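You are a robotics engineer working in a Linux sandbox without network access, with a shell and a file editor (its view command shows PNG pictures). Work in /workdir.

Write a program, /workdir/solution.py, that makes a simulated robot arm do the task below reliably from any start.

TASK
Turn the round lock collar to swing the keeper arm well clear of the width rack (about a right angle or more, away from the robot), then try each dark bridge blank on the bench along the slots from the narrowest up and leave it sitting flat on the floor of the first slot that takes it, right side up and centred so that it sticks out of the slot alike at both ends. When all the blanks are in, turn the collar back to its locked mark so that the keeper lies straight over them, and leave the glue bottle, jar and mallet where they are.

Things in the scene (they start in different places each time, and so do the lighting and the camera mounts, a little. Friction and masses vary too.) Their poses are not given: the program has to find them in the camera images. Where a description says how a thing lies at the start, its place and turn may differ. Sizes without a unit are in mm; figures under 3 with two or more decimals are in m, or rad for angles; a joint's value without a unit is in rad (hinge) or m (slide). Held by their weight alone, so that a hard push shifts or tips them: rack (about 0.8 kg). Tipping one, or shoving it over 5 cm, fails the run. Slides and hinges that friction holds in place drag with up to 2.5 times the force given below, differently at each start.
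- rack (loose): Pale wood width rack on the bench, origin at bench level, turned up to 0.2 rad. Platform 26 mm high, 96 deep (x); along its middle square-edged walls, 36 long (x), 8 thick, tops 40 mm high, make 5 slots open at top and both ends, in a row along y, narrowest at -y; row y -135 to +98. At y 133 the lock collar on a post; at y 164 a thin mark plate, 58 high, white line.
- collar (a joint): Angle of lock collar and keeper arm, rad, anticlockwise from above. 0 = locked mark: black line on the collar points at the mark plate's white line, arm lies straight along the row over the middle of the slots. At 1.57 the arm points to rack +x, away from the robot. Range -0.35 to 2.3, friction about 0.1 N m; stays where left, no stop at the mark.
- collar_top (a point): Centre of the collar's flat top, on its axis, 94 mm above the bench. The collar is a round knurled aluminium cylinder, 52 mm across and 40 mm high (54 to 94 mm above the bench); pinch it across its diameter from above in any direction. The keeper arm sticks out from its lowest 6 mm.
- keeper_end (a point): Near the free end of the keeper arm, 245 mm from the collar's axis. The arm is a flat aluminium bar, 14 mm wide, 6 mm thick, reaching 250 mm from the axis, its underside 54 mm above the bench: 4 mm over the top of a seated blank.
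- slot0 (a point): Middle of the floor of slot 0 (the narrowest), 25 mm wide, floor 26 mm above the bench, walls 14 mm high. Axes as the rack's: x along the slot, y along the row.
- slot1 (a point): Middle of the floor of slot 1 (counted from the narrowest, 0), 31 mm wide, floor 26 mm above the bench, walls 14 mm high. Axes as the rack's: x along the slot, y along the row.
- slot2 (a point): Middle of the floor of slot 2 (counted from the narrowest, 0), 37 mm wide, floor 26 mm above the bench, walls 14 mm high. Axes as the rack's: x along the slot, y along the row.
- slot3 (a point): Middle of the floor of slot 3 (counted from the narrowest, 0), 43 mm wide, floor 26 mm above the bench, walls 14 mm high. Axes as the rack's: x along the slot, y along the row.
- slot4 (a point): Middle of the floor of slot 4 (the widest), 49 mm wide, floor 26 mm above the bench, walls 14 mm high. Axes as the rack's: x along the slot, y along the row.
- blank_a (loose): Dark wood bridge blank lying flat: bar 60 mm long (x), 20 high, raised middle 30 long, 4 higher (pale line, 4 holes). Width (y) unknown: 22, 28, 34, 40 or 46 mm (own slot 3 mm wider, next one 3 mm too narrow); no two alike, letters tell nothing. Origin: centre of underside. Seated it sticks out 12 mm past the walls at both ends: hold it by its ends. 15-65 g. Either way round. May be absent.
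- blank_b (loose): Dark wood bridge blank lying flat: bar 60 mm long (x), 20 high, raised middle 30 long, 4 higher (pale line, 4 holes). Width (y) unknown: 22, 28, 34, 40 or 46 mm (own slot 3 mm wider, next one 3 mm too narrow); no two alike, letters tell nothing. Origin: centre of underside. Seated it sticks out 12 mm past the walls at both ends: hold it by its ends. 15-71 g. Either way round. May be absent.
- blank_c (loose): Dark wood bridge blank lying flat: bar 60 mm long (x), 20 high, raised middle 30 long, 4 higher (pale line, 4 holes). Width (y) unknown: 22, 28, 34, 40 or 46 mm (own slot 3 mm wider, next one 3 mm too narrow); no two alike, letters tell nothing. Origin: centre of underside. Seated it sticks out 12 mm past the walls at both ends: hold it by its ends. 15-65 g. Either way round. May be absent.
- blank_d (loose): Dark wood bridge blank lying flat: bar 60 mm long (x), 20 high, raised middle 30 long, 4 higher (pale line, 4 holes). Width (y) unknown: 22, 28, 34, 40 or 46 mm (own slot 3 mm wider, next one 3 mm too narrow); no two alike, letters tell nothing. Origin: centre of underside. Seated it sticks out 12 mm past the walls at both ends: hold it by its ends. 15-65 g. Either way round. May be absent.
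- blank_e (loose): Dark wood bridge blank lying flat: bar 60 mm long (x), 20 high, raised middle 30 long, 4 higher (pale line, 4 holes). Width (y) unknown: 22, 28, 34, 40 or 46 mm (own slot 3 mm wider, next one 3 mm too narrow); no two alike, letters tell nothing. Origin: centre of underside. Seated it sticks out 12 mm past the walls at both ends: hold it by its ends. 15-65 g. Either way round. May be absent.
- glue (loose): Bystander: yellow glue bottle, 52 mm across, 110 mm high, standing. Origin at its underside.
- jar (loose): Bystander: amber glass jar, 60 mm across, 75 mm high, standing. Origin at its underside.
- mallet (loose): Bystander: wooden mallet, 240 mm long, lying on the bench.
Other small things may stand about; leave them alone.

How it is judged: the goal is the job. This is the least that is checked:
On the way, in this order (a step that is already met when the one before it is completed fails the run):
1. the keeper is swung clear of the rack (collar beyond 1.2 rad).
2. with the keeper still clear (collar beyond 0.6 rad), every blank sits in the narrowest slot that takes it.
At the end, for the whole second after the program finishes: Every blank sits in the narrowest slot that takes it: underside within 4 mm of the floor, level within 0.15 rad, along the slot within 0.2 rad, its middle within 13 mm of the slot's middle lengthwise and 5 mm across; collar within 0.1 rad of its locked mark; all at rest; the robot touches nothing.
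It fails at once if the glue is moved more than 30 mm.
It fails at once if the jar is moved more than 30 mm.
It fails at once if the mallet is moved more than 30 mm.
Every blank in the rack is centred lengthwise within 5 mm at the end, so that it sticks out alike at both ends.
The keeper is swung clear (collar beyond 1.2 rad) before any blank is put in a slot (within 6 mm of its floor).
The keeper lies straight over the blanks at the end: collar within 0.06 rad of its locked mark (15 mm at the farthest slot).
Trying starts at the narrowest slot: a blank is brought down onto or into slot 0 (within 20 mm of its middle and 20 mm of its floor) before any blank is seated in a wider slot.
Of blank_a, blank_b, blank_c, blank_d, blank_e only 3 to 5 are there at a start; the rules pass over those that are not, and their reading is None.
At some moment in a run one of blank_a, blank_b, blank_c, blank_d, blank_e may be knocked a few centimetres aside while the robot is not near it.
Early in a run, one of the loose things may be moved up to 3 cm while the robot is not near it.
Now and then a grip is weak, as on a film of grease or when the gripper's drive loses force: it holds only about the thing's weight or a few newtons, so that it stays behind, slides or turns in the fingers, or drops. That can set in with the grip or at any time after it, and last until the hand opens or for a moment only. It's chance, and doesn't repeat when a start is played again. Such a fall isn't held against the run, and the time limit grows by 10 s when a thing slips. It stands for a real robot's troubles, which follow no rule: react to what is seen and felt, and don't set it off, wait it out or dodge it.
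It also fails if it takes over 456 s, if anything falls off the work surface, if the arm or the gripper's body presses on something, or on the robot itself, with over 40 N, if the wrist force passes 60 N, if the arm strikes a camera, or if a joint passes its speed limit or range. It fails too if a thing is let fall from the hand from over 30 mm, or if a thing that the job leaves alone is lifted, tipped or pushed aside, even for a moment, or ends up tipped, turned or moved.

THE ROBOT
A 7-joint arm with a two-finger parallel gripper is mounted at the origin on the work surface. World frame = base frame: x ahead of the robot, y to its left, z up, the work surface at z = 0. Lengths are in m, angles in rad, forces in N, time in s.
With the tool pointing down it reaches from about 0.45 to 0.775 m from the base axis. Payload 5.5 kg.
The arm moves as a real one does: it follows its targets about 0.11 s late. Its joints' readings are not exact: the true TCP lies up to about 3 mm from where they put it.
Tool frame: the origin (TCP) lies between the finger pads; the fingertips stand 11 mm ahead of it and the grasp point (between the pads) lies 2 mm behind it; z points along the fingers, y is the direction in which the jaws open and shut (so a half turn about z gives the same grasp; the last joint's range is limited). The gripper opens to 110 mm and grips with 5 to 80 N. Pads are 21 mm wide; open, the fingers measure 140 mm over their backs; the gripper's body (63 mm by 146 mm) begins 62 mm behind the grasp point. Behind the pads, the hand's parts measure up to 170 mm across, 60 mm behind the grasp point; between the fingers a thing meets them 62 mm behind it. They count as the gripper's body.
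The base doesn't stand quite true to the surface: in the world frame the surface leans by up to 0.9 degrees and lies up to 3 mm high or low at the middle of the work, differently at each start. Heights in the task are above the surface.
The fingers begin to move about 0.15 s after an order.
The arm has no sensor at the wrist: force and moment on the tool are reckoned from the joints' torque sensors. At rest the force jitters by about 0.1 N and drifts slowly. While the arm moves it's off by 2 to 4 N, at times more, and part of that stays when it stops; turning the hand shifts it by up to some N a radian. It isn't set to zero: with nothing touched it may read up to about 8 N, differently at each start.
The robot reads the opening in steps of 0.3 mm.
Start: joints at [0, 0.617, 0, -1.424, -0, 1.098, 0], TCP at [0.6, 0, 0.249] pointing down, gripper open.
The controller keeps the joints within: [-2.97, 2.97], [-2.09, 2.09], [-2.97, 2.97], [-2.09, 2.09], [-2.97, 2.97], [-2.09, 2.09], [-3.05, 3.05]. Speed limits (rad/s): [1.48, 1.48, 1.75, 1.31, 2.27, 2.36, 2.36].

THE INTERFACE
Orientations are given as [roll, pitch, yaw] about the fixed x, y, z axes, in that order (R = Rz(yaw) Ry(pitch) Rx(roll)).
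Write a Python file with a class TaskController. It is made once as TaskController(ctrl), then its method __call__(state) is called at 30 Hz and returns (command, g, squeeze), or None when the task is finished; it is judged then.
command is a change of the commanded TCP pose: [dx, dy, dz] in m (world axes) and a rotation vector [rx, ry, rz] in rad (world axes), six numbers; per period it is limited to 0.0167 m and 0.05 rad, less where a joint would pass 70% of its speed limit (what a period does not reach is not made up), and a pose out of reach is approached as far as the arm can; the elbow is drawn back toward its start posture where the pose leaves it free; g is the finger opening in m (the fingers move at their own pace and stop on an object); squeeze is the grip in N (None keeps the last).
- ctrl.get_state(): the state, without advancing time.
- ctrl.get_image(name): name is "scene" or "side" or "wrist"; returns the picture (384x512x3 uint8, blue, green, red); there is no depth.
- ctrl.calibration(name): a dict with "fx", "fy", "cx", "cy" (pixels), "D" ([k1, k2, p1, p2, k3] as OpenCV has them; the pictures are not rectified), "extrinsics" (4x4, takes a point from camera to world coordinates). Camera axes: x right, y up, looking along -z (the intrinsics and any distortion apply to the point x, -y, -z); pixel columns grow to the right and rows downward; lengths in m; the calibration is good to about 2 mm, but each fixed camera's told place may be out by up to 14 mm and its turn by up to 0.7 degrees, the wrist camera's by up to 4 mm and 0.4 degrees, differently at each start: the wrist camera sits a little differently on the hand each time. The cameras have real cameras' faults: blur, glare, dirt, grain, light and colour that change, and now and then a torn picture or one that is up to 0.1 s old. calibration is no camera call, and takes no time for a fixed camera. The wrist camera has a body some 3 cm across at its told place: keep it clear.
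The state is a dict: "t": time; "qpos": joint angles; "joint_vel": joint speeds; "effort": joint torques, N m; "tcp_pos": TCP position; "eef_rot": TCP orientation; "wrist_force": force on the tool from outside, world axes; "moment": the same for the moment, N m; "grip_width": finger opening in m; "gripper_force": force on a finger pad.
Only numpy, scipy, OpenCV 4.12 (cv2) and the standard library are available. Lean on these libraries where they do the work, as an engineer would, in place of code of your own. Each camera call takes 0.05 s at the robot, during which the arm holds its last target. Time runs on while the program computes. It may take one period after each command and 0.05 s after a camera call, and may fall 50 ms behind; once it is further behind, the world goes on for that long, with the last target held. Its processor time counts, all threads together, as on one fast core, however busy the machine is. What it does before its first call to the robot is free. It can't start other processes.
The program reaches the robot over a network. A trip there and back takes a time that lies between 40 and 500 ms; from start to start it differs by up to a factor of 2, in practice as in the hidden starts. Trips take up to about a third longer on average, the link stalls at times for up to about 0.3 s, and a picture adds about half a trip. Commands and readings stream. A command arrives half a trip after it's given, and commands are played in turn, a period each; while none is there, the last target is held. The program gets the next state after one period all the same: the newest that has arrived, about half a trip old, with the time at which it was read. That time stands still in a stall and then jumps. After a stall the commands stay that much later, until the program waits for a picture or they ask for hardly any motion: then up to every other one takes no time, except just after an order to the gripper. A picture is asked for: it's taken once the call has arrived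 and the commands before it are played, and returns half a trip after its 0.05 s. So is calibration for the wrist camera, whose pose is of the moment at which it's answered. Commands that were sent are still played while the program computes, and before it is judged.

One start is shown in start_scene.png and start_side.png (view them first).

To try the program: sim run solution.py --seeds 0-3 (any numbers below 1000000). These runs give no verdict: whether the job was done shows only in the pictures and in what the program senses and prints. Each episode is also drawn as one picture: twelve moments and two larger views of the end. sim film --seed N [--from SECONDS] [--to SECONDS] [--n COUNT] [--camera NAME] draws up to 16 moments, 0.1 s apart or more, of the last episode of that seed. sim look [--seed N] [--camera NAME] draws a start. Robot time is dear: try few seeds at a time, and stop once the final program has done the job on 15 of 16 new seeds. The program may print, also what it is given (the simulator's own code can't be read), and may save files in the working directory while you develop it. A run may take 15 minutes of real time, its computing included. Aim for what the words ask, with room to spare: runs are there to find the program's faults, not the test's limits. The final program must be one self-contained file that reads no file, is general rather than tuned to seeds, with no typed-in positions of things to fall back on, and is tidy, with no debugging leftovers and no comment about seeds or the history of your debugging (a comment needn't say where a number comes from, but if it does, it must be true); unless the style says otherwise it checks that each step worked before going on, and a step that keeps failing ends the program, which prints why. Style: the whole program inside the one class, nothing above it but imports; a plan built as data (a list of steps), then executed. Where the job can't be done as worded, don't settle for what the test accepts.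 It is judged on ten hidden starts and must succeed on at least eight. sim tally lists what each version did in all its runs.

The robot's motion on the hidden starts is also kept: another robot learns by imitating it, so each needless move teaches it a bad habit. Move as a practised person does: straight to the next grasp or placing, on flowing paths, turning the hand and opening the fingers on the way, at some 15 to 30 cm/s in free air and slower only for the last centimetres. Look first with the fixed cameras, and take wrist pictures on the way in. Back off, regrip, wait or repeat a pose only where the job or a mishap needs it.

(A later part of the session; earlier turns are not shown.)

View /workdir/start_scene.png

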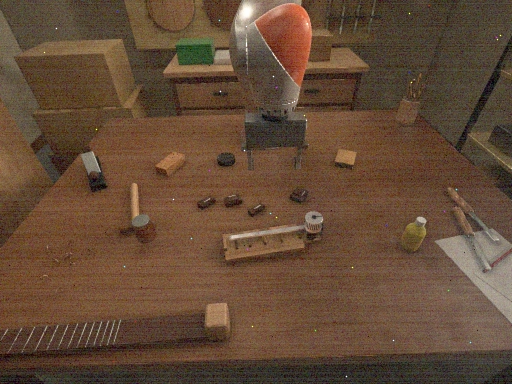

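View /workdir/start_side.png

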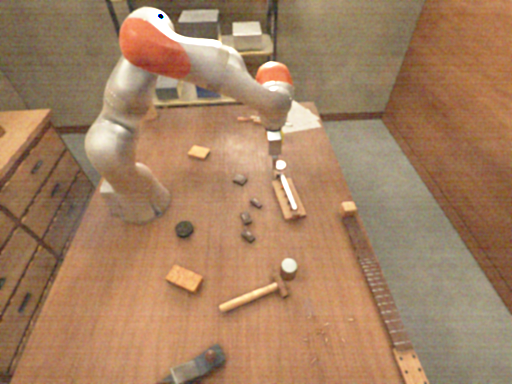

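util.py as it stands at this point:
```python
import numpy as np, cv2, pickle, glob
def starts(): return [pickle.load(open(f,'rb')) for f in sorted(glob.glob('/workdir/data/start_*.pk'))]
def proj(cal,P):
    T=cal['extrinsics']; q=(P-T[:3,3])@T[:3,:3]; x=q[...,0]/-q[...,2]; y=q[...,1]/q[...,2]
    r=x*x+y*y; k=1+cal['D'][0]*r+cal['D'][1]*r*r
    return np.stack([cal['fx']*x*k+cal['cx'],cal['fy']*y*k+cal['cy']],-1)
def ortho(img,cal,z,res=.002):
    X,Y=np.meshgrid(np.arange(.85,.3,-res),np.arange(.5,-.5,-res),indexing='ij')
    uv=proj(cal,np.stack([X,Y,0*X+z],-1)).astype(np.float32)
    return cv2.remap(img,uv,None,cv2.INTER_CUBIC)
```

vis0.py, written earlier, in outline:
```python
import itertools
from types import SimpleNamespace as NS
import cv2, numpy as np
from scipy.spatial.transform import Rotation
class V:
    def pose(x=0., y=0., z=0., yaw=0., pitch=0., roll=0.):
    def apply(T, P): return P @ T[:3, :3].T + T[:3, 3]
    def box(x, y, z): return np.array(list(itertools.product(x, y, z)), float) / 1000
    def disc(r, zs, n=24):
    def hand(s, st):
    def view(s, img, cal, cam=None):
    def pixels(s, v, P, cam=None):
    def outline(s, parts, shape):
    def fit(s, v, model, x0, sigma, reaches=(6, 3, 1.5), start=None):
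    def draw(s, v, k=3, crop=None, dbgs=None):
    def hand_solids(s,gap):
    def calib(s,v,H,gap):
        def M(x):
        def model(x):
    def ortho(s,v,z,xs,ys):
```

```bash
cd /workdir; sed -i 's/GAMMA=1.0/GAMMA=1.8/' vis0.py; cat >> vis0.py <<'E'
    def shade(s,v,z,xs,ys):
        o=np.log(s.ortho(v,z,xs,ys)[...,2]+.004)/1.8
        o=cv2.morphologyEx(o,cv2.MORPH_OPEN,np.ones((3,3)))
        u=np.clip(255+o*80,0,255).astype(np.uint8)
        return (cv2.medianBlur(u,61).astype(np.float32)-u)/80
    def match(s,v,xy,rad,z=0.):
        n=int(rad/.002)+24; k=np.arange(-n,n+1)*.002
        o=np.clip(s.shade(v,z+.02,xy[0]+k,xy[1]+k),0,.6)
        eye=v.cam[:3,3]; out=[]
        for w in (22,28,34,40,46):
            best=(-1,)
            for yaw in np.arange(0,np.pi,np.pi/18):
                P=s.apply(s.pose(*xy,z,yaw),s.box((-30,30),(-w/2,w/2),(0,20)))
                P=eye+(P-eye)*((z+.02-eye[2])/(P[:,2:]-eye[2]))
                t=np.zeros((49,49),np.uint8); cv2.fillConvexPoly(t,cv2.convexHull(np.rint(((P[:,:2]-xy)[:,::-1]/.002+24)*16).astype(np.int32)),255,8,4)
                _,m,_,(j,i)=cv2.minMaxLoc(cv2.matchTemplate(o,cv2.GaussianBlur(t.astype(np.float32),(0,0),1.2),cv2.TM_CCOEFF_NORMED))
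                best=max(best,(m,xy[0]+k[i+24],xy[1]+k[j+24],yaw,w))
            out.append(best)
        return np.array(out)
E
cat > t4.py <<'E'
from util import *; from vis0 import *
import time,sys
from scipy import ndimage
np.set_printoptions(precision=2,suppress=True,linewidth=200)
s=V(); S=starts(); xs=np.arange(.33,.83,.002); ys=np.arange(-.48,.48,.002); ims=[]
for q,d in enumerate(S):
    vs=[s.view(*d[n]) for n in('scene','side')]
    D=[cv2.GaussianBlur(np.clip(s.shade(v,.014,xs,ys),0,.8),(0,0),4) for v in vs]
    im=np.hstack([(s.ortho(v,.014,xs,ys)**(1/1.8)*255).astype(np.uint8) for v in vs])
    pk=np.argwhere((D[0]==ndimage.maximum_filter(D[0],21))&(D[0]>.15)); print('seed',q)
    for i,j in pk:
        if np.hypot(xs[i],ys[j])<.41: continue
        t=time.time();m=[s.match(v,np.array([xs[i],ys[j]]),r) for v,r in zip(vs,(.012,.03))]; b=[a[a[:,0].argmax()] for a in m]
        d2=D[1][max(i-12,0):i+12,max(j-12,0):j+12].max()
        if b[0][0]>.6: print('  ',round(D[0][i,j],2),round(d2,2),b[0],b[1],round(time.time()-t,2))
        for k in(0,1):
            P=s.apply(s.pose(b[k][1],b[k][2],0,b[k][3]),s.box((-30,30),(-b[k][4]/2,b[k][4]/2),(0,))[[0,1,3,2]])
            if b[0][0]>.6: cv2.polylines(im,[((P[:,:2]-[xs[0],ys[0]])[:,::-1]/.002+[k*len(ys),0]).astype(np.int32)],1,(0,255,0) if b[k][0]>.8 else (255,0,255))
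    ims.append(im)
cv2.imwrite('m.png',np.vstack([np.hstack(ims[i:i+2]) for i in range(0,16,2)]))
E
python3 t4.py
```

View /workdir/m.png

```text
seed 0
   0.72 0.75 [ 0.83  0.42  0.05  0.35 34.  ] [ 0.94  0.43  0.04  0.   22.  ] 0.07
   0.64 0.57 [ 0.84  0.44 -0.1   2.27 34.  ] [ 0.85  0.45 -0.1   2.27 46.  ] 0.07
   0.68 0.63 [ 0.83  0.47 -0.37  2.44 28.  ] [ 0.9   0.47 -0.37  2.79 46.  ] 0.07
   0.64 0.6 [ 0.88  0.48  0.2   2.44 22.  ] [ 0.93  0.49  0.2   2.44 22.  ] 0.07
   0.2 0.25 [ 0.79  0.49 -0.48  0.35 22.  ] [ 0.73  0.53 -0.47  0.35 22.  ] 0.07
   0.75 0.63 [ 0.94  0.55 -0.14  1.92 22.  ] [ 0.91  0.55 -0.14  2.09 28.  ] 0.07
   0.31 0.1 [ 0.71  0.56 -0.41  1.92 22.  ] [ 0.47  0.56 -0.4   0.35 22.  ] 0.07
   0.26 0.04 [ 0.74  0.63  0.47  2.44 22.  ] [ 0.44  0.63  0.45  2.09 22.  ] 0.07
   0.16 0.35 [ 0.61  0.62 -0.23  1.57 22.  ] [ 0.73  0.65 -0.25  2.62 28.  ] 0.07
   0.19 0.16 [ 0.64  0.64 -0.14  1.4  22.  ] [ 0.78  0.67 -0.13  1.4  22.  ] 0.07
   0.35 0.37 [ 0.8   0.66 -0.41  0.7  40.  ] [ 0.9   0.65 -0.41  2.79 28.  ] 0.07
   0.6 0.17 [ 0.72  0.7   0.02  1.75 22.  ] [ 0.85  0.7   0.06  2.97 34.  ] 0.07
   0.4 0.29 [ 0.73  0.69 -0.24  1.22 22.  ] [ 0.71  0.67 -0.25  2.79 28.  ] 0.07
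   0.54 0.16 [ 0.73  0.71 -0.15  1.4  22.  ] [ 0.76  0.73 -0.11  1.4  22.  ] 0.07
   0.39 0.13 [ 0.86  0.72  0.37  1.75 34.  ] [ 0.73  0.69  0.41  1.4  34.  ] 0.07
seed 1
   0.5 0.64 [ 0.96  0.47  0.1   1.4  34.  ] [ 0.86  0.45  0.08  0.17 34.  ] 0.07
   0.53 0.67 [ 0.94  0.51 -0.01  2.09 22.  ] [ 0.9   0.49 -0.03  2.27 28.  ] 0.07
   0.57 0.61 [ 0.83  0.52  0.35  1.4  28.  ] [ 0.88  0.51  0.35  1.4  40.  ] 0.07
   0.35 0.0 [ 0.67  0.53  0.23  0.52 22.  ] [ 0.39  0.53  0.2   1.4  40.  ] 0.07
   0.46 0.52 [ 0.89  0.54 -0.33  2.62 28.  ] [ 0.78  0.52 -0.35  2.79 28.  ] 0.07
   0.18 0.25 [ 0.66  0.57 -0.41  1.4  22.  ] [ 0.79  0.55 -0.43  0.35 28.  ] 0.07
   0.22 0.24 [ 0.66  0.56  0.17  0.35 34.  ] [ 0.76  0.54  0.15  2.79 28.  ] 0.07
   0.49 0.4 [ 0.94  0.56 -0.16  1.57 34.  ] [ 0.8   0.54 -0.18  1.22 46.  ] 0.06
   0.67 0.48 [ 0.65  0.61  0.2   2.27 22.  ] [ 0.73  0.63  0.18  2.97 22.  ] 0.07
   0.2 0.19 [ 0.71  0.63  0.07  1.92 22.  ] [ 0.53  0.65  0.03  1.75 22.  ] 0.07
   0.33 0.51 [ 0.83  0.64 -0.37  1.92 46.  ] [ 0.9   0.63 -0.39  2.79 22.  ] 0.07
   0.31 0.19 [ 0.72  0.66 -0.02  1.92 22.  ] [ 0.62  0.66 -0.03  1.75 22.  ] 0.07
   0.41 0.18 [ 0.88  0.67  0.39  2.97 22.  ] [ 0.87  0.67  0.36  0.35 28.  ] 0.07
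seed 2
   0.22 0.01 [ 0.81  0.32 -0.42  1.05 22.  ] [ 0.77  0.3  -0.44  1.05 22.  ] 0.07
   0.73 0.35 [ 0.91  0.41  0.31  1.22 28.  ] [ 0.9   0.4   0.29  1.05 34.  ] 0.07
   0.71 0.4 [ 0.92  0.47  0.08  1.22 22.  ] [ 0.91  0.47  0.06  1.05 22.  ] 0.07
   0.58 0.44 [ 0.76  0.48 -0.35  0.35 40.  ] [ 0.8   0.46 -0.37  0.52 22.  ] 0.07
   0.63 0.43 [ 0.88  0.55 -0.26  1.75 22.  ] [ 0.9   0.54 -0.27  1.92 22.  ] 0.07
   0.24 0.3 [ 0.61  0.56  0.04  1.75 22.  ] [ 0.87  0.57  0.04  1.75 22.  ] 0.07
   0.34 0.33 [ 0.71  0.56  0.05  1.75 22.  ] [ 0.87  0.57  0.04  1.75 22.  ] 0.07
   0.63 0.48 [ 0.65  0.56  0.2   1.05 22.  ] [ 0.86  0.56  0.22  1.4  22.  ] 0.07
   0.18 0.44 [ 0.63  0.56 -0.49  0.7  22.  ] [ 0.7   0.57 -0.49  0.52 22.  ] 0.07
   0.32 0.44 [ 0.88  0.58 -0.07  2.97 34.  ] [ 0.82  0.58 -0.08  2.79 40.  ] 0.07
   0.32 0.44 [ 0.83  0.59 -0.07  0.   28.  ] [ 0.85  0.58 -0.08  2.79 40.  ] 0.07
   0.19 0.13 [ 0.62  0.64 -0.44  1.05 22.  ] [ 0.64  0.6  -0.48  2.79 22.  ] 0.07
   0.27 0.03 [ 0.72  0.62  0.14  1.57 22.  ] [ 0.39  0.65  0.16  1.4  22.  ] 0.07
   0.39 0.3 [ 0.84  0.65  0.33  1.4  22.  ] [ 0.75  0.68  0.31  0.17 22.  ] 0.07
   0.34 0.44 [ 0.76  0.67 -0.39  0.87 28.  ] [ 0.9   0.66 -0.4   2.79 22.  ] 0.07
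seed 3
   0.16 0.03 [ 0.75  0.32 -0.4   1.05 22.  ] [ 0.74  0.31 -0.42  1.22 22.  ] 0.07
   0.75 0.42 [ 0.95  0.43  0.24  1.22 22.  ] [ 0.92  0.44  0.24  1.22 22.  ] 0.07
   0.28 0.26 [ 0.78  0.45 -0.49  0.7  22.  ] [ 0.67  0.43 -0.51  0.7  22.  ] 0.07
   0.61 0.56 [ 0.85  0.45 -0.29  2.44 34.  ] [ 0.91  0.44 -0.31  2.62 40.  ] 0.07
   0.72 0.56 [ 0.88  0.46 -0.03  2.27 34.  ] [ 0.87  0.45 -0.04  2.44 46.  ] 0.07
   0.24 0.35 [ 0.72  0.49 -0.45  0.7  22.  ] [ 0.67  0.52 -0.44  0.7  22.  ] 0.07
   0.74 0.59 [ 0.93  0.5   0.18  0.52 22.  ] [ 0.91  0.51  0.18  0.35 22.  ] 0.06
   0.28 0.07 [ 0.74  0.54 -0.36  0.   22.  ] [ 0.4   0.52 -0.37  0.52 22.  ] 0.06
   0.67 0.6 [ 0.94  0.56 -0.11  0.87 34.  ] [ 0.89  0.56 -0.11  0.7  34.  ] 0.06
   0.33 0.0 [ 0.6   0.6   0.25  2.97 46.  ] [ 0.16  0.56  0.29  2.27 22.  ] 0.06
   0.45 0.46 [ 0.84  0.61 -0.37  0.52 46.  ] [ 0.87  0.61 -0.39  2.97 22.  ] 0.07
   0.18 0.21 [ 0.8   0.62  0.    1.57 22.  ] [ 0.71  0.65  0.02  1.75 22.  ] 0.07
   0.22 0.2 [ 0.81  0.62  0.01  1.4  22.  ] [ 0.71  0.65  0.02  1.75 22.  ] 0.07
   0.24 0.03 [ 0.73  0.63  0.13  1.22 22.  ] [ 0.35  0.65  0.1   1.4  22.  ] 0.07
   0.32 0.36 [ 0.63  0.65  0.25  2.09 22.  ] [ 0.92  0.66  0.23  1.4  22.  ] 0.06
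   0.65 0.38 [ 0.69  0.66  0.21  1.05 22.  ] [ 0.94  0.66  0.22  1.4  22.  ] 0.07
   0.34 0.06 [ 0.61  0.69  0.03  1.57 22.  ] [ 0.81  0.72  0.05  1.4  22.  ] 0.07
   0.34 0.02 [ 0.66  0.7   0.09  1.57 22.  ] [ 0.73  0.72  0.07  1.4  22.  ] 0.06
   0.49 0.2 [ 0.86  0.72  0.32  1.57 28.  ] [ 0.67  0.74  0.3   1.22 22.  ] 0.06
seed 4
   0.55 0.66 [ 0.81  0.4  -0.14  0.17 22.  ] [ 0.92  0.4  -0.15  0.17 22.  ] 0.07
   0.7 0.56 [ 0.82  0.44  0.11  1.4  34.  ] [ 0.87  0.44  0.1   0.   22.  ] 0.07
   0.68 0.51 [ 0.91  0.45 -0.21  1.05 34.  ] [ 0.88  0.46 -0.22  1.05 34.  ] 0.07
   0.73 0.53 [ 0.89  0.49  0.01  1.22 34.  ] [ 0.86  0.5  -0.01  1.75 28.  ] 0.07
   0.24 0.23 [ 0.73  0.55 -0.43  2.44 22.  ] [ 0.55  0.51 -0.42  1.92 22.  ] 0.07
   0.71 0.45 [ 0.92  0.54  0.27  0.87 28.  ] [ 0.91  0.55  0.26  1.05 22.  ] 0.07
   0.22 0.15 [ 0.87  0.58  0.4   2.44 34.  ] [ 0.63  0.6   0.39  2.44 40.  ] 0.07
   0.33 0.26 [ 0.78  0.6   0.37  1.57 22.  ] [ 0.77  0.64  0.38  0.17 28.  ] 0.06
   0.23 0.4 [ 0.87  0.61 -0.16  2.97 22.  ] [ 0.78  0.61 -0.15  0.   22.  ] 0.07
   0.3 0.26 [ 0.61  0.64  0.04  1.57 22.  ] [ 0.8   0.64  0.03  1.57 22.  ] 0.07
   0.35 0.43 [ 0.78  0.64 -0.38  0.87 34.  ] [ 0.9   0.64 -0.38  2.79 28.  ] 0.06
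   0.66 0.26 [ 0.7   0.66  0.11  1.22 22.  ] [ 0.79  0.65  0.1   1.57 22.  ] 0.07
   0.42 0.25 [ 0.68  0.67 -0.11  1.22 22.  ] [ 0.8   0.64 -0.15  2.79 22.  ] 0.07
   0.39 0.04 [ 0.66  0.69 -0.02  1.4  22.  ] [ 0.71  0.71  0.01  1.4  22.  ] 0.07
seed 5
   0.16 0.05 [ 0.79  0.32 -0.43  1.4  22.  ] [ 0.76  0.3  -0.43  1.05 22.  ] 0.07
   0.65 0.59 [ 0.94  0.36 -0.32  0.87 22.  ] [ 0.94  0.35 -0.32  0.7  22.  ] 0.06
   0.68 0.74 [ 0.95  0.42  0.31  0.   40.  ] [ 0.91  0.41  0.32  0.   28.  ] 0.07
   0.56 0.62 [ 0.91  0.47 -0.14  0.35 40.  ] [ 0.88  0.46 -0.14  0.17 34.  ] 0.07
   0.62 0.6 [ 0.95  0.48  0.03  0.52 46.  ] [ 0.92  0.47  0.04  0.35 34.  ] 0.07
   0.57 0.52 [ 0.8   0.54 -0.08  1.92 22.  ] [ 0.89  0.52 -0.07  1.92 22.  ] 0.07
   0.48 0.21 [ 0.85  0.59  0.38  0.7  22.  ] [ 0.88  0.58  0.39  0.87 22.  ] 0.07
   0.28 0.33 [ 0.6   0.64 -0.37  2.27 46.  ] [ 0.9   0.65 -0.36  2.79 22.  ] 0.07
   0.31 0.33 [ 0.7   0.66 -0.38  0.7  22.  ] [ 0.9   0.65 -0.36  2.79 22.  ] 0.07
   0.31 0.12 [ 0.63  0.67 -0.09  1.4  28.  ] [ 0.66  0.64 -0.05  1.4  22.  ] 0.07
   0.34 0.32 [ 0.72  0.67 -0.36  1.92 46.  ] [ 0.9   0.65 -0.36  2.79 22.  ] 0.07
   0.48 0.4 [ 0.88  0.68 -0.17  0.   22.  ] [ 0.81  0.67 -0.15  0.17 28.  ] 0.07
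   0.65 0.16 [ 0.77  0.69  0.13  1.75 28.  ] [ 0.69  0.7   0.15  1.22 22.  ] 0.07
seed 6
   0.77 0.64 [ 0.93  0.41 -0.34  1.75 28.  ] [ 0.88  0.41 -0.33  1.57 40.  ] 0.07
   0.71 0.76 [ 0.91  0.42  0.13  2.97 34.  ] [ 0.94  0.42  0.14  2.97 28.  ] 0.07
   0.73 0.75 [ 0.86  0.47 -0.06  0.52 34.  ] [ 0.93  0.46 -0.05  0.17 34.  ] 0.07
   0.45 0.5 [ 0.77  0.48 -0.44  1.05 22.  ] [ 0.77  0.52 -0.4   2.97 22.  ] 0.07
   0.52 0.09 [ 0.72  0.57  0.12  2.62 28.  ] [ 0.54  0.59  0.14  0.87 46.  ] 0.07
   0.67 0.36 [ 0.67  0.58  0.11  2.79 28.  ] [ 0.8   0.61  0.13  1.22 22.  ] 0.07
   0.16 0.03 [ 0.68  0.59  0.49  2.62 22.  ] [ 0.4   0.61  0.45  2.44 22.  ] 0.07
   0.48 0.39 [ 0.69  0.64 -0.16  1.22 22.  ] [ 0.68  0.61 -0.17  2.79 22.  ] 0.07
   0.46 0.28 [ 0.71  0.64 -0.13  1.4  22.  ] [ 0.83  0.66 -0.1   1.57 22.  ] 0.07
   0.5 0.27 [ 0.7   0.65 -0.06  1.57 22.  ] [ 0.85  0.66 -0.1   1.57 28.  ] 0.07
   0.42 0.33 [ 0.7   0.65  0.02  1.57 22.  ] [ 0.84  0.67  0.03  1.75 34.  ] 0.07
   0.47 0.19 [ 0.87  0.66  0.42  2.62 40.  ] [ 0.51  0.67  0.38  1.22 46.  ] 0.07
   0.46 0.49 [ 0.81  0.68 -0.39  1.75 46.  ] [ 0.91  0.68 -0.38  2.79 28.  ] 0.07
   0.2 0.3 [ 0.67  0.71  0.01  2.09 22.  ] [ 0.83  0.67  0.03  1.75 40.  ] 0.07
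   0.44 0.49 [ 0.82  0.69 -0.38  0.7  46.  ] [ 0.9   0.68 -0.37  2.79 28.  ] 0.07
   0.18 0.18 [ 0.92  0.76 -0.46  2.09 28.  ] [ 0.92  0.75 -0.47  2.09 34.  ] 0.07
seed 7
   0.68 0.2 [ 0.86  0.4   0.23  1.57 22.  ] [ 0.78  0.4   0.22  1.75 22.  ] 0.07
   0.53 0.47 [ 0.91  0.41 -0.25  2.09 22.  ] [ 0.89  0.4  -0.26  2.09 22.  ] 0.07
   0.69 0.33 [ 0.85  0.5   0.18  0.   28.  ] [ 0.85  0.49  0.18  2.97 22.  ] 0.07
   0.73 0.42 [ 0.9   0.52 -0.03  1.05 46.  ] [ 0.84  0.52 -0.04  0.7  22.  ] 0.07
   0.29 0.43 [ 0.78  0.52 -0.49  0.7  22.  ] [ 0.72  0.57 -0.48  2.79 28.  ] 0.07
   0.3 0.18 [ 0.72  0.55 -0.4   2.27 22.  ] [ 0.59  0.53 -0.4   1.4  22.  ] 0.07
   0.27 0.04 [ 0.88  0.61  0.38  2.27 22.  ] [ 0.42  0.63  0.41  1.05 40.  ] 0.07
   0.31 0.36 [ 0.8   0.66 -0.39  0.52 40.  ] [ 0.92  0.66 -0.39  2.79 28.  ] 0.07
   0.44 0.15 [ 0.76  0.66  0.16  2.27 22.  ] [ 0.52  0.68  0.16  1.22 22.  ] 0.07
   0.26 0.13 [ 0.63  0.64 -0.07  1.4  22.  ] [ 0.63  0.66 -0.06  1.92 22.  ] 0.07
   0.64 0.28 [ 0.66  0.67  0.15  2.44 22.  ] [ 0.66  0.69  0.17  1.05 22.  ] 0.07
   0.32 0.36 [ 0.73  0.67 -0.38  0.7  28.  ] [ 0.91  0.66 -0.39  2.79 28.  ] 0.07
   0.53 0.28 [ 0.89  0.69  0.29  1.75 34.  ] [ 0.82  0.67  0.33  2.27 28.  ] 0.07
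   0.5 0.22 [ 0.61  0.71 -0.12  1.22 22.  ] [ 0.75  0.68 -0.14  2.97 22.  ] 0.07
   0.52 0.02 [ 0.63  0.72 -0.03  1.4  22.  ] [ 0.61  0.73 -0.    1.4  22.  ] 0.07
   0.48 0.05 [ 0.73  0.72  0.05  1.57 22.  ] [ 0.76  0.74  0.03  1.57 22.  ] 0.07
seed 8
   0.68 0.4 [ 0.84  0.37 -0.37  1.4  34.  ] [ 0.92  0.36 -0.38  1.4  40.  ] 0.07
   0.6 0.64 [ 0.87  0.5  -0.1   0.52 28.  ] [ 0.92  0.49 -0.11  0.17 28.  ] 0.07
   0.71 0.53 [ 0.88  0.51  0.07  1.92 28.  ] [ 0.91  0.5   0.08  2.27 34.  ] 0.07
   0.23 0.0 [ 0.84  0.55  0.42  2.44 22.  ] [ 0.57  0.51  0.46  1.4  22.  ] 0.07
   0.42 0.18 [ 0.73  0.6   0.21  2.97 46.  ] [ 0.49  0.61  0.21  0.   46.  ] 0.07
   0.25 0.23 [ 0.63  0.61  0.38  2.27 34.  ] [ 0.75  0.63  0.39  2.79 28.  ] 0.07
   0.44 0.26 [ 0.8   0.61  0.34  0.87 22.  ] [ 0.76  0.64  0.37  0.   46.  ] 0.07
   0.67 0.14 [ 0.82  0.65 -0.49  2.27 28.  ] [ 0.77  0.63 -0.5   2.79 22.  ] 0.07
   0.45 0.4 [ 0.73  0.65  0.19  2.09 22.  ] [ 0.92  0.63  0.21  1.4  46.  ] 0.07
   0.25 0.23 [ 0.67  0.67  0.02  1.75 22.  ] [ 0.87  0.68  0.03  1.75 22.  ] 0.07
   0.23 0.23 [ 0.62  0.67  0.    1.57 22.  ] [ 0.84  0.68  0.02  1.75 22.  ] 0.07
   0.41 0.45 [ 0.78  0.68 -0.41  2.09 46.  ] [ 0.9   0.67 -0.42  2.79 22.  ] 0.07
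   0.46 0.45 [ 0.86  0.69 -0.1   0.17 22.  ] [ 0.84  0.69 -0.09  0.52 34.  ] 0.07
seed 9
   0.22 0.01 [ 0.81  0.32 -0.43  0.87 22.  ] [ 0.62  0.3  -0.44  1.05 28.  ] 0.07
   0.43 0.0 [ 0.77  0.32  0.31  1.05 22.  ] [ 0.5   0.3   0.31  0.87 22.  ] 0.07
   0.67 0.23 [ 0.8   0.45 -0.25  0.17 34.  ] [ 0.56  0.43 -0.28  0.52 22.  ] 0.07
   0.66 0.19 [ 0.82  0.47 -0.02  2.97 34.  ] [ 0.53  0.45 -0.04  0.35 22.  ] 0.07
   0.69 0.18 [ 0.87  0.49 -0.15  1.57 28.  ] [ 0.76  0.53 -0.12  1.75 22.  ] 0.07
   0.23 0.36 [ 0.75  0.5  -0.49  0.7  22.  ] [ 0.76  0.49 -0.5   0.52 22.  ] 0.07
   0.47 0.09 [ 0.68  0.53  0.11  2.62 22.  ] [ 0.62  0.5   0.09  1.4  46.  ] 0.07
   0.68 0.19 [ 0.64  0.6   0.07  1.4  28.  ] [ 0.73  0.58  0.07  2.97 28.  ] 0.07
   0.34 0.35 [ 0.85  0.61 -0.39  0.35 46.  ] [ 0.89  0.6  -0.41  2.97 22.  ] 0.07
   0.21 0.04 [ 0.83  0.63  0.4   2.62 22.  ] [ 0.48  0.65  0.38  0.   40.  ] 0.07
   0.29 0.27 [ 0.73  0.63 -0.38  0.35 46.  ] [ 0.81  0.61 -0.41  0.17 22.  ] 0.07
   0.48 0.01 [ 0.67  0.67 -0.08  1.57 22.  ] [ 0.53  0.65 -0.06  1.57 22.  ] 0.07
   0.43 0.02 [ 0.63  0.67 -0.15  1.57 22.  ] [ 0.57  0.67 -0.16  1.57 22.  ] 0.07
   0.45 0.05 [ 0.86  0.71  0.33  1.75 22.  ] [ 0.5   0.69  0.36  2.09 34.  ] 0.07
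seed 10
   0.76 0.53 [ 0.89  0.38  0.39  1.75 46.  ] [ 0.88  0.37  0.39  0.17 22.  ] 0.07
   0.7 0.61 [ 0.94  0.52 -0.27  0.87 46.  ] [ 0.92  0.51 -0.27  0.7  40.  ] 0.07
   0.23 0.08 [ 0.63  0.54 -0.42  0.87 22.  ] [ 0.46  0.52 -0.41  0.17 34.  ] 0.07
   0.76 0.65 [ 0.96  0.55  0.09  0.87 34.  ] [ 0.91  0.54  0.1   0.52 28.  ] 0.07
   0.33 0.02 [ 0.65  0.64  0.06  0.17 22.  ] [ 0.16  0.66  0.08  2.79 46.  ] 0.07
   0.4 0.43 [ 0.8   0.63 -0.38  0.52 46.  ] [ 0.87  0.62 -0.39  2.97 22.  ] 0.07
   0.26 0.36 [ 0.73  0.66 -0.19  1.4  22.  ] [ 0.73  0.65 -0.23  0.   22.  ] 0.07
   0.25 0.23 [ 0.69  0.66 -0.17  1.4  22.  ] [ 0.7   0.67 -0.16  1.75 22.  ] 0.07
   0.23 0.37 [ 0.68  0.67 -0.25  2.62 28.  ] [ 0.74  0.68 -0.23  2.97 22.  ] 0.07
   0.65 0.24 [ 0.68  0.7   0.04  2.79 34.  ] [ 0.75  0.7   0.07  2.97 46.  ] 0.07
   0.55 0.07 [ 0.72  0.73 -0.19  1.4  22.  ] [ 0.65  0.73 -0.16  1.4  22.  ] 0.07
   0.47 0.23 [ 0.88  0.74  0.39  1.75 34.  ] [ 0.89  0.73  0.39  1.92 22.  ] 0.07
   0.53 0.07 [ 0.68  0.74 -0.06  1.57 22.  ] [ 0.59  0.74 -0.1   1.4  22.  ] 0.07
seed 11
   0.71 0.62 [ 0.94  0.41  0.17  0.17 34.  ] [ 0.9   0.41  0.18  0.17 22.  ] 0.07
   0.69 0.59 [ 0.85  0.42  0.35  1.57 46.  ] [ 0.88  0.42  0.36  0.   22.  ] 0.07
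   0.68 0.47 [ 0.94  0.42 -0.37  1.57 34.  ] [ 0.86  0.43 -0.36  1.4  34.  ] 0.07
   0.6 0.57 [ 0.79  0.44 -0.04  2.62 28.  ] [ 0.92  0.43 -0.04  2.62 22.  ] 0.07
   0.66 0.54 [ 0.82  0.44 -0.19  2.27 28.  ] [ 0.86  0.43 -0.2   2.97 22.  ] 0.07
   0.32 0.02 [ 0.61  0.51  0.01  0.   28.  ] [ 0.56  0.52 -0.02  1.4  22.  ] 0.07
   0.16 0.0 [ 0.81  0.52  0.47  2.44 22.  ] [ 0.32  0.48  0.51  2.79 22.  ] 0.07
   0.27 0.29 [ 0.88  0.54 -0.29  0.   22.  ] [ 0.77  0.54 -0.27  0.17 46.  ] 0.07
   0.21 0.07 [ 0.61  0.55 -0.09  1.75 22.  ] [ 0.73  0.57 -0.1   1.22 22.  ] 0.07
   0.4 0.06 [ 0.7   0.56 -0.    2.79 40.  ] [ 0.58  0.52 -0.02  1.4  22.  ] 0.07
   0.32 0.22 [ 0.69  0.57  0.42  2.27 40.  ] [ 0.88  0.58  0.41  1.22 22.  ] 0.07
   0.69 0.22 [ 0.74  0.57 -0.    2.79 34.  ] [ 0.73  0.6   0.02  1.57 22.  ] 0.07
   0.6 0.37 [ 0.88  0.58  0.37  1.22 22.  ] [ 0.94  0.57  0.38  1.4  28.  ] 0.07
   0.33 0.27 [ 0.63  0.6  -0.23  1.4  22.  ] [ 0.83  0.56 -0.27  2.79 28.  ] 0.07
   0.33 0.04 [ 0.65  0.62 -0.15  1.4  22.  ] [ 0.65  0.63 -0.15  1.4  22.  ] 0.07
   0.33 0.04 [ 0.63  0.62 -0.14  1.4  22.  ] [ 0.67  0.63 -0.15  1.4  22.  ] 0.07
   0.33 0.03 [ 0.67  0.63 -0.08  1.4  22.  ] [ 0.57  0.64 -0.1   1.4  22.  ] 0.07
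   0.45 0.42 [ 0.76  0.66 -0.42  1.92 46.  ] [ 0.88  0.67 -0.41  2.79 22.  ] 0.07
seed 12
   0.31 0.22 [ 0.9   0.46  0.05  1.57 22.  ] [ 0.57  0.43  0.04  2.97 28.  ] 0.07
   0.53 0.49 [ 0.88  0.48  0.26  1.22 34.  ] [ 0.89  0.45  0.28  1.05 34.  ] 0.07
   0.27 0.71 [ 0.86  0.49  0.13  2.62 34.  ] [ 0.91  0.46  0.14  2.79 28.  ] 0.07
   0.25 0.36 [ 0.74  0.57  0.18  1.22 22.  ] [ 0.85  0.55  0.18  1.05 34.  ] 0.07
   0.45 0.47 [ 0.91  0.6  -0.05  0.   22.  ] [ 0.82  0.6  -0.04  2.97 22.  ] 0.07
   0.5 0.52 [ 0.95  0.59 -0.23  1.57 34.  ] [ 0.74  0.58 -0.23  0.87 46.  ] 0.07
   0.5 0.18 [ 0.74  0.61 -0.49  1.75 22.  ] [ 0.5   0.58 -0.5   0.35 46.  ] 0.07
   0.51 0.2 [ 0.89  0.63  0.33  0.35 22.  ] [ 0.75  0.66  0.3   1.05 22.  ] 0.07
   0.66 0.41 [ 0.7   0.64  0.24  1.57 28.  ] [ 0.84  0.64  0.24  1.4  22.  ] 0.07
   0.34 0.45 [ 0.81  0.66 -0.4   1.92 46.  ] [ 0.87  0.65 -0.4   2.79 22.  ] 0.07
seed 13
   0.59 0.48 [ 0.92  0.41 -0.28  2.62 22.  ] [ 0.92  0.4  -0.29  2.62 28.  ] 0.07
   0.56 0.67 [ 0.84  0.47  0.16  0.   40.  ] [ 0.85  0.46  0.15  0.17 22.  ] 0.07
   0.54 0.44 [ 0.9   0.5  -0.13  0.7  46.  ] [ 0.93  0.48 -0.14  0.7  46.  ] 0.07
   0.18 0.01 [ 0.71  0.57  0.41  2.44 22.  ] [ 0.54  0.55  0.45  1.57 22.  ] 0.07
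   0.46 0.28 [ 0.81  0.59 -0.47  1.92 22.  ] [ 0.61  0.6  -0.47  1.75 40.  ] 0.07
   0.35 0.4 [ 0.79  0.62 -0.39  2.09 46.  ] [ 0.87  0.62 -0.4   2.79 22.  ] 0.07
   0.36 0.4 [ 0.71  0.62 -0.39  2.09 34.  ] [ 0.87  0.62 -0.4   2.79 22.  ] 0.07
   0.51 0.25 [ 0.82  0.63  0.34  0.87 22.  ] [ 0.77  0.66  0.3   0.87 22.  ] 0.07
   0.33 0.57 [ 0.86  0.67 -0.2   0.   22.  ] [ 0.87  0.68 -0.19  0.   28.  ] 0.07
   0.64 0.18 [ 0.69  0.69  0.09  2.09 28.  ] [ 0.69  0.71  0.11  2.97 22.  ] 0.07
   0.23 0.01 [ 0.67  0.74 -0.13  1.4  22.  ] [ 0.36  0.7  -0.17  0.87 40.  ] 0.07
   0.22 0.02 [ 0.6   0.74 -0.09  1.4  22.  ] [ 0.31  0.71 -0.07  2.97 46.  ] 0.07
seed 14
   0.7 0.36 [ 0.87  0.36  0.24  1.05 22.  ] [ 0.93  0.34  0.21  1.05 34.  ] 0.07
   0.48 0.29 [ 0.8   0.37 -0.33  0.7  34.  ] [ 0.88  0.35 -0.35  0.87 40.  ] 0.07
   0.16 0.14 [ 0.74  0.4  -0.44  0.   22.  ] [ 0.5   0.42 -0.44  1.05 28.  ] 0.07
   0.58 0.35 [ 0.89  0.51  0.36  1.4  22.  ] [ 0.88  0.51  0.33  1.57 22.  ] 0.07
   0.31 0.12 [ 0.67  0.59  0.27  2.79 46.  ] [ 0.65  0.57  0.31  1.22 22.  ] 0.07
   0.28 0.12 [ 0.78  0.58 -0.48  1.57 22.  ] [ 0.7   0.62 -0.47  0.52 40.  ] 0.07
   0.44 0.22 [ 0.84  0.59  0.38  0.87 22.  ] [ 0.86  0.58  0.34  1.05 22.  ] 0.07
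   0.23 0.38 [ 0.62  0.65 -0.37  2.09 46.  ] [ 0.88  0.65 -0.39  2.79 22.  ] 0.07
   0.25 0.42 [ 0.67  0.66 -0.39  0.7  22.  ] [ 0.89  0.65 -0.39  2.79 22.  ] 0.07
   0.71 0.48 [ 0.76  0.65  0.25  2.27 28.  ] [ 0.87  0.64  0.21  1.4  22.  ] 0.07
   0.56 0.64 [ 0.88  0.7  -0.04  0.17 22.  ] [ 0.85  0.7  -0.05  0.35 22.  ] 0.07
seed 15
   0.73 0.26 [ 0.94  0.42  0.38  0.7  28.  ] [ 0.92  0.42  0.38  0.7  28.  ] 0.07
   0.54 0.47 [ 0.94  0.48 -0.16  1.75 22.  ] [ 0.88  0.46 -0.17  1.75 40.  ] 0.07
   0.2 0.44 [ 0.65  0.5  -0.47  0.52 22.  ] [ 0.76  0.53 -0.47  2.79 22.  ] 0.07
   0.15 0.03 [ 0.74  0.56 -0.39  2.44 22.  ] [ 0.29  0.52 -0.4   0.52 22.  ] 0.07
   0.38 0.0 [ 0.68  0.58  0.24  1.22 46.  ] [ 0.22  0.54  0.25  1.75 22.  ] 0.07
   0.35 0.18 [ 0.75  0.59 -0.    1.22 22.  ] [ 0.64  0.61  0.    1.4  40.  ] 0.07
   0.52 0.54 [ 0.92  0.59 -0.3   2.27 22.  ] [ 0.89  0.57 -0.32  2.44 22.  ] 0.07
   0.4 0.4 [ 0.74  0.6  -0.07  2.97 22.  ] [ 0.78  0.6  -0.07  0.   22.  ] 0.07
   0.43 0.04 [ 0.64  0.61  0.11  1.57 22.  ] [ 0.39  0.63  0.1   1.4  46.  ] 0.07
   0.39 0.42 [ 0.71  0.63 -0.43  1.05 22.  ] [ 0.85  0.63 -0.42  2.79 22.  ] 0.07
   0.7 0.5 [ 0.7   0.64  0.22  1.92 28.  ] [ 0.74  0.65  0.24  1.4  28.  ] 0.07
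   0.2 0.03 [ 0.65  0.68  0.07  1.57 22.  ] [ 0.57  0.69  0.06  1.4  34.  ] 0.07
   0.45 0.23 [ 0.82  0.72  0.4   0.7  22.  ] [ 0.7   0.72  0.4   0.52 22.  ] 0.07
```

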